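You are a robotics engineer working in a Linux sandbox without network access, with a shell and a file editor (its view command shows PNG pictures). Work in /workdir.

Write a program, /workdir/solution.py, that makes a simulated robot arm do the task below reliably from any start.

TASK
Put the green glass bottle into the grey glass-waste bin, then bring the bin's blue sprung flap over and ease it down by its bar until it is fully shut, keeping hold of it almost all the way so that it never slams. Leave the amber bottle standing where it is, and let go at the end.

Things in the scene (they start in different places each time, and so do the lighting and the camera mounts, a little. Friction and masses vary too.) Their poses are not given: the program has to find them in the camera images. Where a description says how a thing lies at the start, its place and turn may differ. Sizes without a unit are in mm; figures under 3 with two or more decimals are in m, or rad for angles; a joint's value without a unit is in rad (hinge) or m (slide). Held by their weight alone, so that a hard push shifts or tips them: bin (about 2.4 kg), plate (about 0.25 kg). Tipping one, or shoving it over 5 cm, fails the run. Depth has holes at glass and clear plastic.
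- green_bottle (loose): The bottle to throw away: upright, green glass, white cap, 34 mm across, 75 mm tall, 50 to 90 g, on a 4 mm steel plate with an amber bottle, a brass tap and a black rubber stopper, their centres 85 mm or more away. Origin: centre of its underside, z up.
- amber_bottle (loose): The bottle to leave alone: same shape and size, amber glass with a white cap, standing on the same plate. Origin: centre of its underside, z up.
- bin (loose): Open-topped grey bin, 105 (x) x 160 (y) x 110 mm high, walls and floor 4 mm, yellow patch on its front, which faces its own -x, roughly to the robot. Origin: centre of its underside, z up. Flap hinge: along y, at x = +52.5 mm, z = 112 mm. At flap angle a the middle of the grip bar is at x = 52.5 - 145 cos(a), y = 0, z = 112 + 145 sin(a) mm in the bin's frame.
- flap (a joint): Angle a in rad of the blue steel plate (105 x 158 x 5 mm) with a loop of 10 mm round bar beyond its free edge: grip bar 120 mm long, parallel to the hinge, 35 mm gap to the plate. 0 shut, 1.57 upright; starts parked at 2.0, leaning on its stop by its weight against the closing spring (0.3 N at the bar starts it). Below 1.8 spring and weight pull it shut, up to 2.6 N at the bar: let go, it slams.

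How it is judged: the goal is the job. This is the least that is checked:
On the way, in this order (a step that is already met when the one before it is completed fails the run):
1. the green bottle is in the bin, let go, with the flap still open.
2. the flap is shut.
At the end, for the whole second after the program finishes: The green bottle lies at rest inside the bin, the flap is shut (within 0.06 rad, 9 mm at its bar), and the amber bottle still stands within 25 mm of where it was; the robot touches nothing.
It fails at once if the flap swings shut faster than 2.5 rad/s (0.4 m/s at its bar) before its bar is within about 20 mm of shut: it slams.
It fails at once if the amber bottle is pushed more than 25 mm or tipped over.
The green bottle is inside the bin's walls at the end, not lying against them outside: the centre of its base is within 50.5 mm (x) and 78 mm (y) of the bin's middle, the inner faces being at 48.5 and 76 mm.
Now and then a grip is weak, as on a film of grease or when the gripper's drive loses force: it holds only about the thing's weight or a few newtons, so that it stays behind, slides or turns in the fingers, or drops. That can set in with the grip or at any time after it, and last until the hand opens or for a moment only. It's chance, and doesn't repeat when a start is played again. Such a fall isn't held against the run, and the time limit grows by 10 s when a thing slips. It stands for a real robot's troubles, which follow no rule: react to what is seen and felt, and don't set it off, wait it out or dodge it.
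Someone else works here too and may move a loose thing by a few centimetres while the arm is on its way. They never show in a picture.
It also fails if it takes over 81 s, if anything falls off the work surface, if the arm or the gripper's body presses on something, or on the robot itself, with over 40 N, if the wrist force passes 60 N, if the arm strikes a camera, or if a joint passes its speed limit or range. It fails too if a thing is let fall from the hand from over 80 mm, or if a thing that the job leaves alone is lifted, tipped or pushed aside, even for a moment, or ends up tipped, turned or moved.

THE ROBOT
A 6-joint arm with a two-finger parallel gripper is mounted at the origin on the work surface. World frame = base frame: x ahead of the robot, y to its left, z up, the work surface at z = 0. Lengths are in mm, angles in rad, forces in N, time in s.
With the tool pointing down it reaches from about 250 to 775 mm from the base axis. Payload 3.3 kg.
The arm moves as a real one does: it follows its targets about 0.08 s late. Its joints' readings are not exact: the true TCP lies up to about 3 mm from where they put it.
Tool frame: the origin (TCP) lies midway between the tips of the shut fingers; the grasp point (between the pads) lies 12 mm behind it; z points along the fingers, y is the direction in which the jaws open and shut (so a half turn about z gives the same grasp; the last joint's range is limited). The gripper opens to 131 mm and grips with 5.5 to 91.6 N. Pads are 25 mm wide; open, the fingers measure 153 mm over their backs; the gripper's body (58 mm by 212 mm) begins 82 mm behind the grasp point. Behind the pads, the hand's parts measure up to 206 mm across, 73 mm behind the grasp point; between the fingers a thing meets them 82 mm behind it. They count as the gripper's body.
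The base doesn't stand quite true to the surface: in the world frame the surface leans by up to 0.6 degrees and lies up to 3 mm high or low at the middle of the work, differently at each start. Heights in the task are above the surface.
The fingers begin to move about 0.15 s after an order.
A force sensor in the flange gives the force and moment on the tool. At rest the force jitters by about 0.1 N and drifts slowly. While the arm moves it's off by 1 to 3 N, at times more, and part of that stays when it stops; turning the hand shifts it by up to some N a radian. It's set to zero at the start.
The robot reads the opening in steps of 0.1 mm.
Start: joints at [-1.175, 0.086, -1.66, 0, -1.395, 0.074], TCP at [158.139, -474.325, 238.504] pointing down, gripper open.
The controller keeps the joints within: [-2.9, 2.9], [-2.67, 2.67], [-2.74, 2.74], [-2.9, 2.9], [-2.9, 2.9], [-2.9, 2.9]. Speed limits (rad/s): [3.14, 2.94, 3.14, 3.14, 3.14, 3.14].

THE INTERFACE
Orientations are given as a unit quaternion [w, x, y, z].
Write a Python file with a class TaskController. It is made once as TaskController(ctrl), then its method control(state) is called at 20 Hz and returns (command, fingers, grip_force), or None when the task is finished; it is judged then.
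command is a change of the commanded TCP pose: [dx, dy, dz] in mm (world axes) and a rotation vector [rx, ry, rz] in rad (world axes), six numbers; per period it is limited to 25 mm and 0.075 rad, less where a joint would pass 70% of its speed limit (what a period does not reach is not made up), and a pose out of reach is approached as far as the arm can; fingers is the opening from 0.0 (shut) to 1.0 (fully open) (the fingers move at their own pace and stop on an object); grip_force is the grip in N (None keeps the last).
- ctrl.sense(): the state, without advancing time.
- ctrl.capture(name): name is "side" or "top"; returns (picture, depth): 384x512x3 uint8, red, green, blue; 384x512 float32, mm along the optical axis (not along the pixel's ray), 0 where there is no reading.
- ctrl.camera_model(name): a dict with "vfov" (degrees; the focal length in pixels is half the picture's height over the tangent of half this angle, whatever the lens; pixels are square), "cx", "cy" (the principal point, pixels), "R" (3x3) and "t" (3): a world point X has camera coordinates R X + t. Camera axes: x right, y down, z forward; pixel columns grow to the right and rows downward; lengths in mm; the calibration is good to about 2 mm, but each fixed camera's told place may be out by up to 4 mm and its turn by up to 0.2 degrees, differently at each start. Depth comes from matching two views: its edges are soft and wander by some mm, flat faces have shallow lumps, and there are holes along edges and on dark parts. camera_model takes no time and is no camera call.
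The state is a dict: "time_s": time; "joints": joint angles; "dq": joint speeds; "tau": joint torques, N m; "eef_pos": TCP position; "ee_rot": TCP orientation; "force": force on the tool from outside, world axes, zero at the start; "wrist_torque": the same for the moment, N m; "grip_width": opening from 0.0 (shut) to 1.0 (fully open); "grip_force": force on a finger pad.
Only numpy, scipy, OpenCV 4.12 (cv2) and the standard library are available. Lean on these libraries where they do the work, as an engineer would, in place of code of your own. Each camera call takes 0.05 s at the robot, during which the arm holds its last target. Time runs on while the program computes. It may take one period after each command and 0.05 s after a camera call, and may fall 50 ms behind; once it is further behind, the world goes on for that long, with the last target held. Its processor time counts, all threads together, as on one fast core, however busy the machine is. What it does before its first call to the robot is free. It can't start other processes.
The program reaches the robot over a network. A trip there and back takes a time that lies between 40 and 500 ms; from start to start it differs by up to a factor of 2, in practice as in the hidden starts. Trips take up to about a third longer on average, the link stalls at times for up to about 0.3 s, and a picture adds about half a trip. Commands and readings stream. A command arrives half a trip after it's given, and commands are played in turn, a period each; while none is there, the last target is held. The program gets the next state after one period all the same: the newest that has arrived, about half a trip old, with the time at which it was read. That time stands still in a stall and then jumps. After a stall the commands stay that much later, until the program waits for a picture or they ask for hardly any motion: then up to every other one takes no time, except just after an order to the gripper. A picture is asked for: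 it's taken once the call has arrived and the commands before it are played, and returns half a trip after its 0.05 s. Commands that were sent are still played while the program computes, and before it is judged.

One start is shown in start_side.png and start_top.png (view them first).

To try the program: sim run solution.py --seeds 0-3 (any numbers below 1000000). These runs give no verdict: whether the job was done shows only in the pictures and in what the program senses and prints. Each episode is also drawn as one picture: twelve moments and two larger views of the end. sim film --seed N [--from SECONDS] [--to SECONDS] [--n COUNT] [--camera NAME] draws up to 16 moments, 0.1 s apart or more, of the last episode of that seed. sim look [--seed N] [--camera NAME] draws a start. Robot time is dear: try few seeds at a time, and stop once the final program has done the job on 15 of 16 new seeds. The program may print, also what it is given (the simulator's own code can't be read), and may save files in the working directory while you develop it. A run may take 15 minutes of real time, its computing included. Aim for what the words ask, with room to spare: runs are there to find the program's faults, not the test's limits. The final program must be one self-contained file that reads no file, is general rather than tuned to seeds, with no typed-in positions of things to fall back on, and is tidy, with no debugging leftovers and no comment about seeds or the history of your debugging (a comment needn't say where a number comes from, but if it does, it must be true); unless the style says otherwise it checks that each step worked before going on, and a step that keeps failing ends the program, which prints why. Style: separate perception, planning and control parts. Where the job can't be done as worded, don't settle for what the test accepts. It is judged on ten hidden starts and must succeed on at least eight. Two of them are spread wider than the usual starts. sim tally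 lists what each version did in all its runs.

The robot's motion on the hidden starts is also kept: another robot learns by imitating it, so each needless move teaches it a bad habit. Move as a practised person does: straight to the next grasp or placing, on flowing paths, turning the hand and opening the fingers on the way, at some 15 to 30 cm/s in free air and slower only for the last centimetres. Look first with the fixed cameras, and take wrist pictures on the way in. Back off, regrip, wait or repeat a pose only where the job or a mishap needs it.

View /workdir/start_side.png

View /workdir/start_top.png

```bash
cd /workdir; ls -la; sim --help; sim run --help; sim look --help; sim film --help; python3 -c "import numpy, scipy, cv2; print(numpy.__version__, scipy.__version__, cv2.__version__)"; nproc
```

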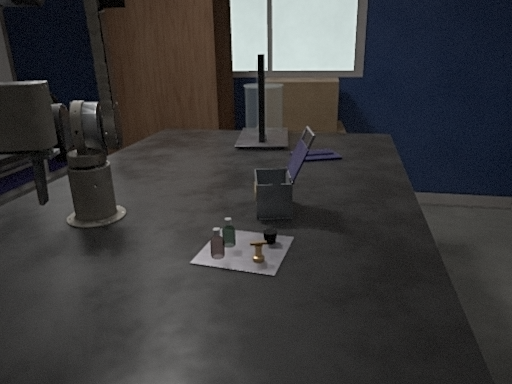

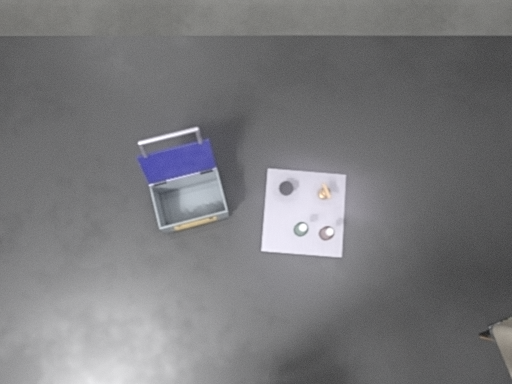

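```text
total 500
drwxr-xr-x  3 agent agent   4096 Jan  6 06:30 .
drwxr-xr-x 23 root  root    4096 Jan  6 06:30 ..
drwxr-xr-x  2 agent agent   4096 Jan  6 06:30 pics
-rw-r--r--  1 agent agent 256916 Jan  1  1970 start_side.png
-rw-r--r--  1 agent agent 237572 Jan  1  1970 start_top.png
usage: sim [-h] {run,look,film,tally} ...

positional arguments:
  {run,look,film,tally}

options:
  -h, --help            show this help message and exit
usage: sim run [-h] [--seeds SEEDS] [--film] program

positional arguments:
  program

options:
  -h, --help     show this help message and exit
  --seeds SEEDS
  --film
usage: sim look [-h] [--seed SEED] [--camera CAMERA]

options:
  -h, --help       show this help message and exit
  --seed SEED
  --camera CAMERA
usage: sim film [-h] [--seed SEED] [--from START] [--to STOP] [--n N]
                [--camera CAMERA]

options:
  -h, --help       show this help message and exit
  --seed SEED
  --from START
  --to STOP
  --n N
  --camera CAMERA
2.3.5 1.16.1 4.12.0
4
```

```bash
cd /workdir; mkdir -p data; cat > cap.py <<'E'
import numpy as np, pickle, time, os
class TaskController:
    def __init__(s, ctrl):
        s.c=ctrl
    def control(s, st):
        d={'st':st}
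        for n in ('top','side'):
            t=s.c.sense()['time_s']
            d[n]=s.c.capture(n); d[n+'_m']=s.c.camera_model(n)
            print(n,t,s.c.sense()['time_s'])
        k=len(os.listdir('/workdir/data'))
        print(k,st,d['top_m'],d['side_m'])
        pickle.dump(d,open('/workdir/data/c_%d.pkl'%(time.time()*1000),'wb'))
        return None
E
time sim run cap.py --seeds 0-1; ls data pics; sim look --seed 2; sim tally
```

```text
seed 0: ran (1.68 s)
  peaks (forces smoothed over 0.04 s; joint_speed as a share of its limit): {'wrist_N': 0.03, 'joint_speed': 0.0}
  printed:
    top 0.0 0.15
    side 0.15 0.3417
    0 {'time_s': 0.0, 'joints': array([-1.17501094e+00,  8.64882068e-02, -1.66076873e+00,  1.19029271e-04,
           -1.39520293e+00,  7.39679200e-02]), 'dq': array([ 0.00112976, -0.00092334, -0.00175547, -0.00110704, -0.00334865,
           -0.0005346 ]), 'tau': array([-5.83620087e-02, -2.22359626e+01,  1.91446815e+01, -9.89151366e-01,
            2.05301775e-02,  2.81167282e-03]), 'eef_pos': array([ 158.08629615, -474.10850956,  238.08697378]), 'ee_rot': array([-2.76770503e-04,  8.11255575e-01, -5.84691543e-01, -3.38888230e-04]), 'force': array([0., 0., 0.]), 'wrist_torque': array([-6.27189659e-05, -8.82475888e-04,  5.33818842e-04]), 'grip_force': 0.0, 'grip_width': 0.9998932764140877} {'vfov': 41.771558019050495, 'cx': 251.83474738701446, 'cy': 196.36684158212955, 'R': array([[-0.00590017, -0.9999764 , -0.00352084],
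           [-0.98943014,  0.00634802, -0.1448713 ],
           [ 0.14489024,  0.00262886, -0.98944424]]), 't': array([   6.68213519,  520.94171825, 1160.17241935])} {'vfov': 50.23470746664524, 'cx': 258.1694986463305, 'cy': 191.04436663089416, 'R': array([[ 0.97486127,  0.22247759,  0.01221566],
           [ 0.08514048, -0.32128629, -0.94314697],
           [-0.20590435,  0.92047751, -0.33215142]]), 't': array([-505.73490414,   48.64781586, 1273.11220162])}
seed 1: ran (1.76 s)
  peaks (forces smoothed over 0.04 s; joint_speed as a share of its limit): {'wrist_N': 0.03, 'joint_speed': 0.0}
  printed:
    top 0.0 0.175
    side 0.175 0.4
    1 {'time_s': 0.0, 'joints': array([-1.17500144e+00,  8.65031241e-02, -1.66078704e+00,  1.00043522e-04,
           -1.39519793e+00,  7.40075394e-02]), 'dq': array([-0.00056186,  0.00049865, -0.00210045, -0.0001212 ,  0.00261507,
            0.0023176 ]), 'tau': array([ 1.76550785e-01, -2.23181028e+01,  2.30726329e+01, -9.53626816e-01,
            1.96789852e-02,  6.53037457e-03]), 'eef_pos': array([ 158.08224925, -474.10343002,  238.07197035]), 'ee_rot': array([-2.76180511e-04,  8.11247737e-01, -5.84702409e-01, -3.55814226e-04]), 'force': array([0., 0., 0.]), 'wrist_torque': array([0.0102284 , 0.00681854, 0.00385417]), 'grip_force': 0.0, 'grip_width': 0.9998932764140877} {'vfov': 41.771558019050495, 'cx': 251.83474738701446, 'cy': 196.36684158212955, 'R': array([[-0.02004745, -0.99979743, -0.00179116],
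           [-0.98915811,  0.02009473, -0.14547315],
           [ 0.14547967, -0.00114463, -0.98936058]]), 't': array([  26.72533424,  519.44217151, 1181.6561256 ])} {'vfov': 50.23470746664524, 'cx': 258.1694986463305, 'cy': 191.04436663089416, 'R': array([[ 0.97677283,  0.21158834, -0.03384107],
           [ 0.04303325, -0.34841643, -0.9363515 ],
           [-0.20991184,  0.91314641, -0.34942904]]), 't': array([-503.24239077,   69.48587998, 1266.99324183])}
2 run
data:
c_1799217058887.pkl
c_1799217059142.pkl

pics:
picture: /workdir/pics/look_1.png
version 1, cap.py: 2 runs, on seeds 0-1; peak wrist force 0 N, highest fall 0 mm, largest shift of a thing to be left alone 0 mm
The program as it stands hasn't run.

real	0m7.927s
user	0m0.067s
sys	0m0.032s
```

```bash
cd /workdir; sed -i 's/print(k,st.*$/pass/' cap.py; sim run cap.py --seeds 2-11 | grep -E "top|side" | paste - - ; i=0; for f in $(ls data/c_*); do mv $f data/s$i.pkl; i=$((i+1)); done
cat > v.py <<'E'
import pickle,cv2,numpy as np
T=[];S=[]
for i in range(12):
    d=pickle.load(open(f'data/s{i}.pkl','rb'))
    T.append(d['top'][0][...,::-1]);S.append(d['side'][0][...,::-1])
for n,L in (('top',T),('side',S)):
    cv2.imwrite(f'pics/all_{n}.png',np.vstack([np.hstack(L[i:i+4]) for i in (0,4,8)]))
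E
python3 v.py
```

View /workdir/pics/all_top.png

View /workdir/pics/all_side.png

View /workdir/pics/look_1.png

```text
    top 0.0 0.175	    side 0.175 0.425
    top 0.0 0.15	    side 0.15 0.35
    top 0.0 0.1667	    side 0.1667 0.3917
    top 0.0 0.1417	    side 0.1417 0.3333
    top 0.0 0.1667	    side 0.1667 0.375
    top 0.0 0.1583	    side 0.1583 0.3667
    top 0.0 0.2	    side 0.2 0.4667
    top 0.0 0.1417	    side 0.1417 0.325
    top 0.0 0.15	    side 0.15 0.3417
    top 0.0 0.1917	    side 0.1917 0.4417
```

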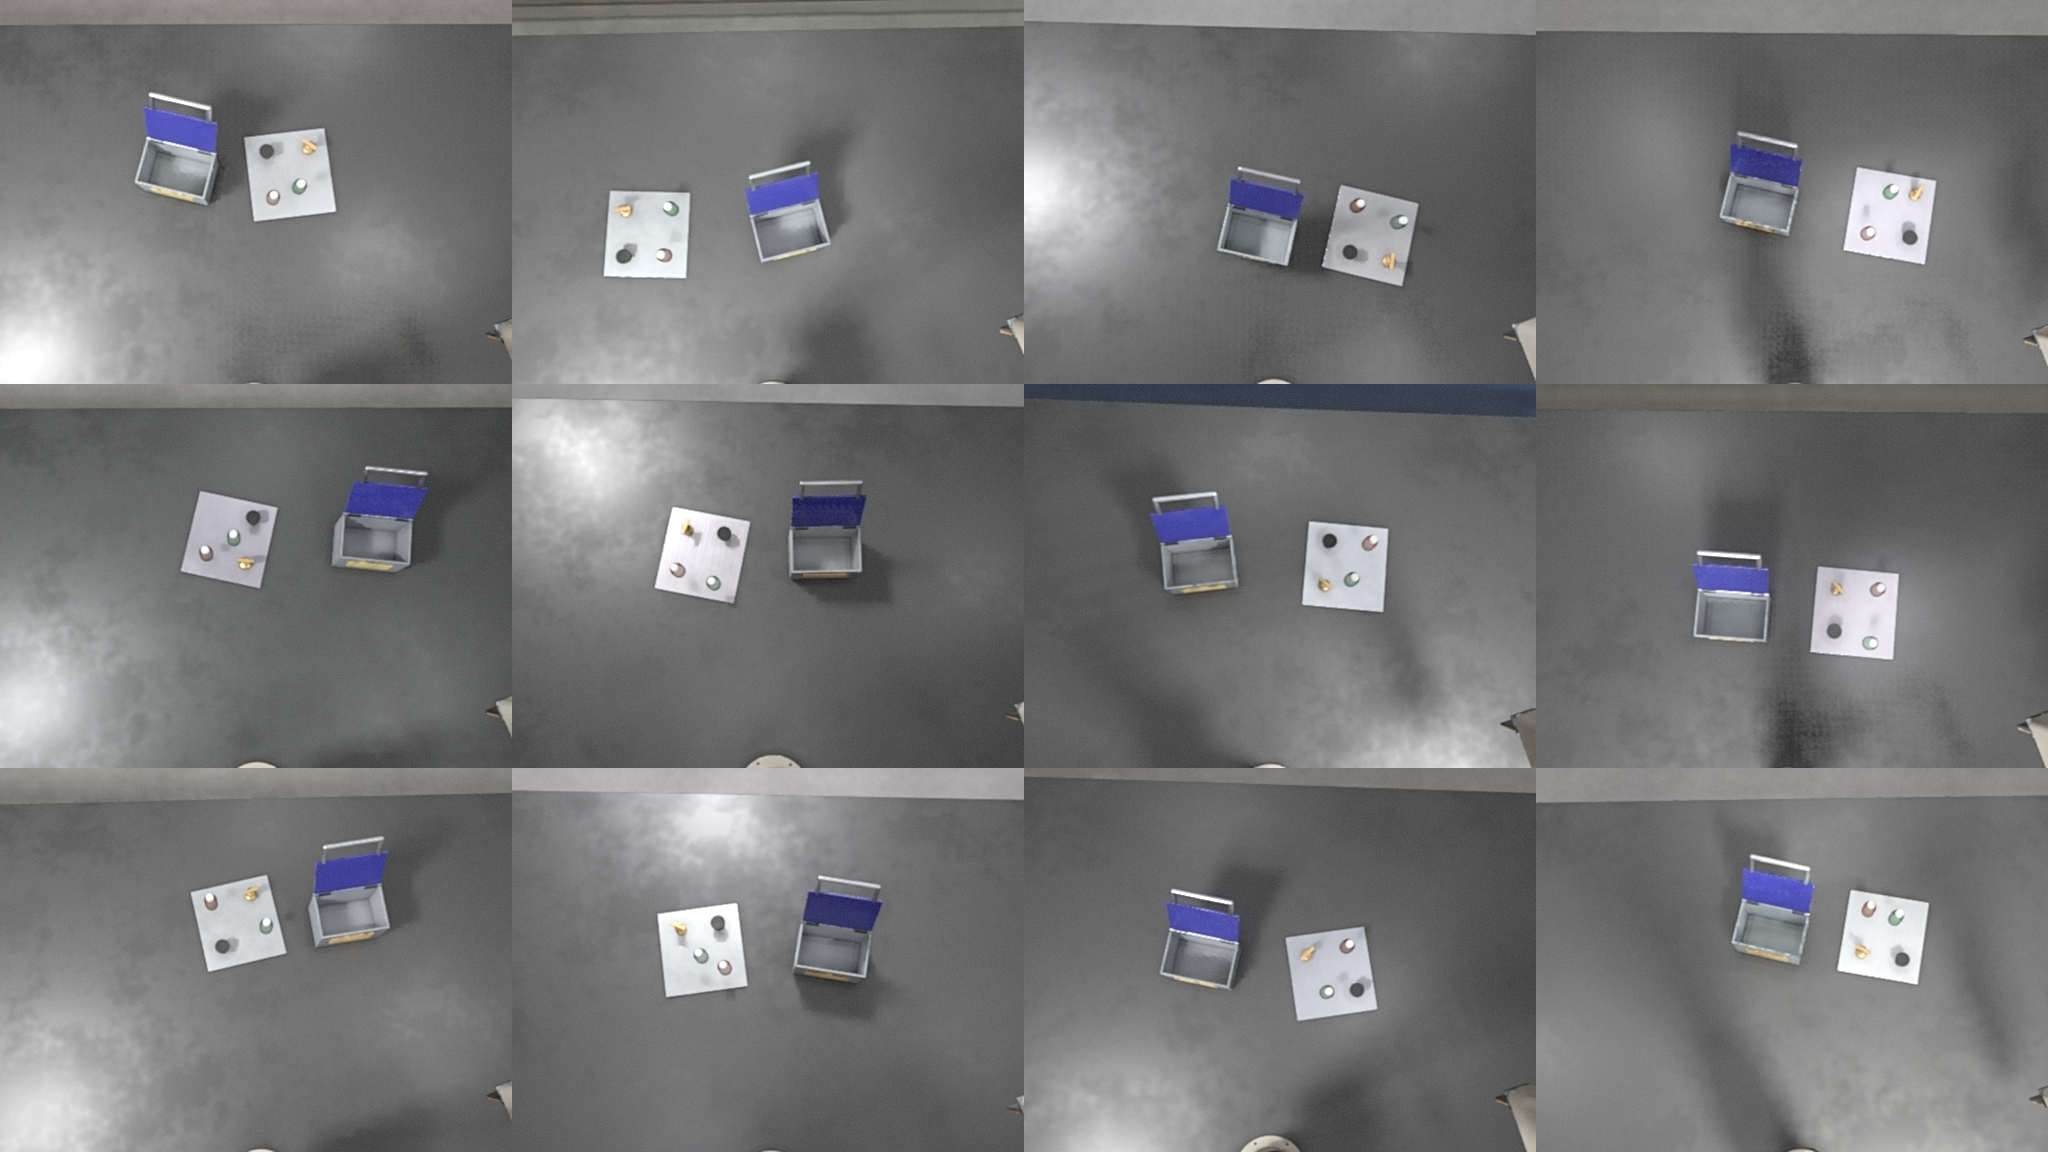

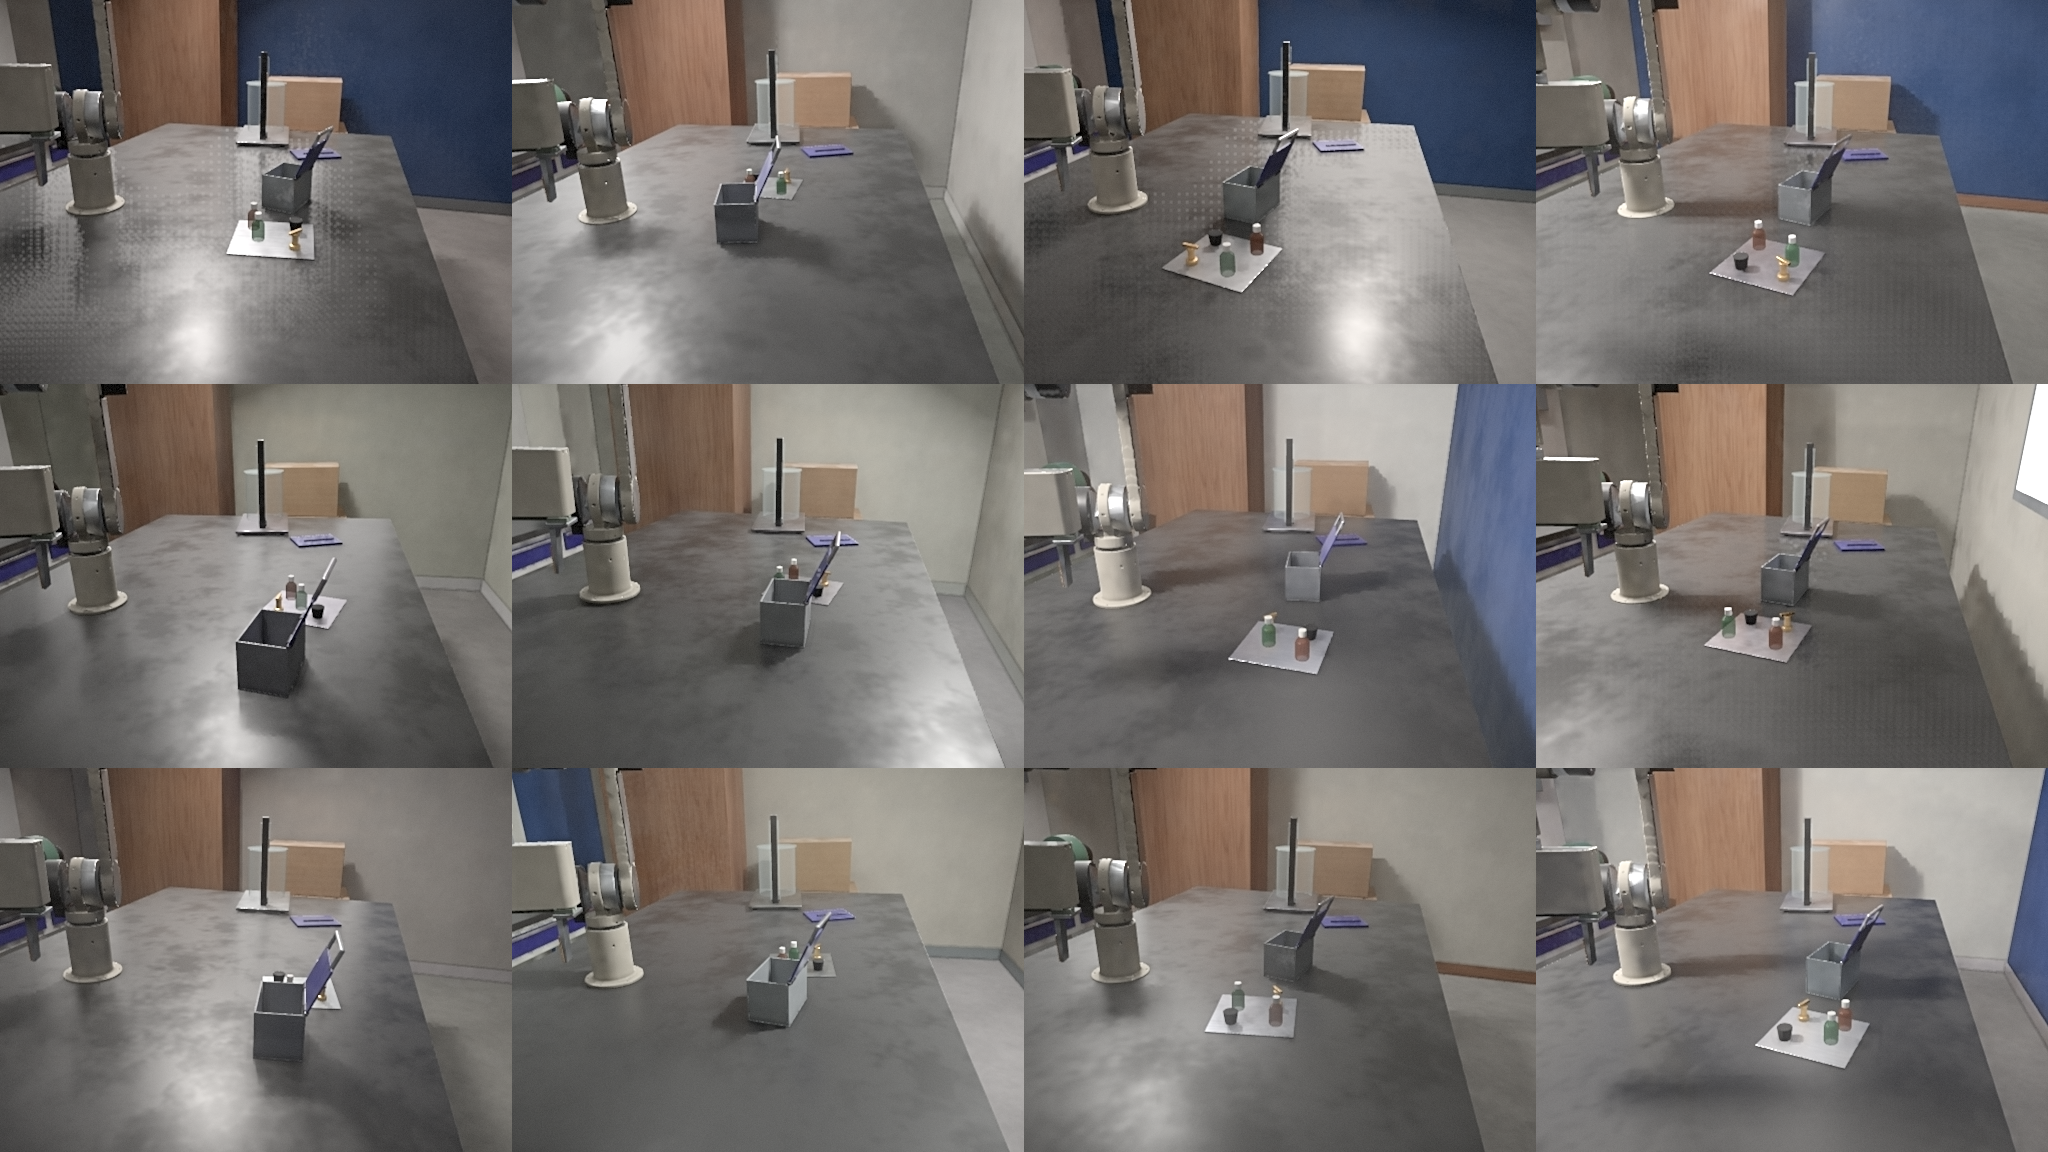

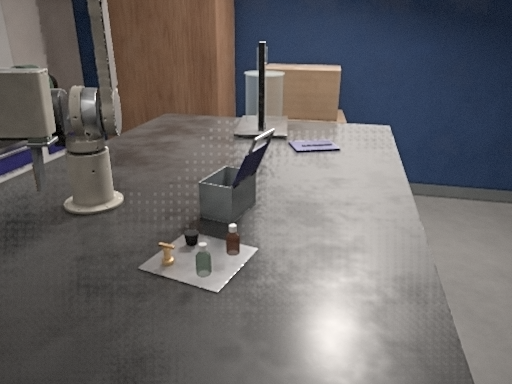

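```bash
cd /workdir; cat > v.py <<'E'
import pickle,cv2,numpy as np
def cloud(dep,m):
    f=192/np.tan(np.radians(m['vfov'])/2)
    v,u=np.mgrid[:384,:512]
    P=np.stack([(u-m['cx'])/f*dep,(v-m['cy'])/f*dep,dep],-1)
    return (P-m['t'])@m['R']
if __name__=='__main__':
  rows=[]
  for i,(u,v) in {0:(235,155),4:(300,145),7:(265,220),10:(245,190)}.items():
    d=pickle.load(open(f'data/s{i}.pkl','rb'))
    im,dep=d['top'];W=cloud(dep,d['top_m'])
    h=cv2.applyColorMap(np.clip((W[...,2]+10)/270*255,0,255).astype('u1'),cv2.COLORMAP_TURBO);h[dep==0]=0
    c=lambda a:cv2.resize(a[v-70:v+70,u-128:u+128],None,fx=4,fy=4,interpolation=cv2.INTER_NEAREST)
    rows.append(np.hstack([c(im[...,::-1]),c(h)]))
  cv2.imwrite('pics/z.png',np.vstack(rows))
  rows=[]
  for i,(u,v) in {0:(275,200),4:(300,230),7:(265,220),10:(245,200)}.items():
    d=pickle.load(open(f'data/s{i}.pkl','rb'))
    im,dep=d['side'];W=cloud(dep,d['side_m'])
    h=cv2.applyColorMap(np.clip((W[...,2]+10)/270*255,0,255).astype('u1'),cv2.COLORMAP_TURBO);h[dep==0]=0
    c=lambda a:cv2.resize(a[v-80:v+80,u-64:u+64],None,fx=4,fy=4,interpolation=cv2.INTER_NEAREST)
    rows.append(np.vstack([c(im[...,::-1]),c(h)]))
  cv2.imwrite('pics/zs.png',np.hstack(rows))
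E
python3 v.py
```

View /workdir/pics/z.png

View /workdir/pics/zs.png

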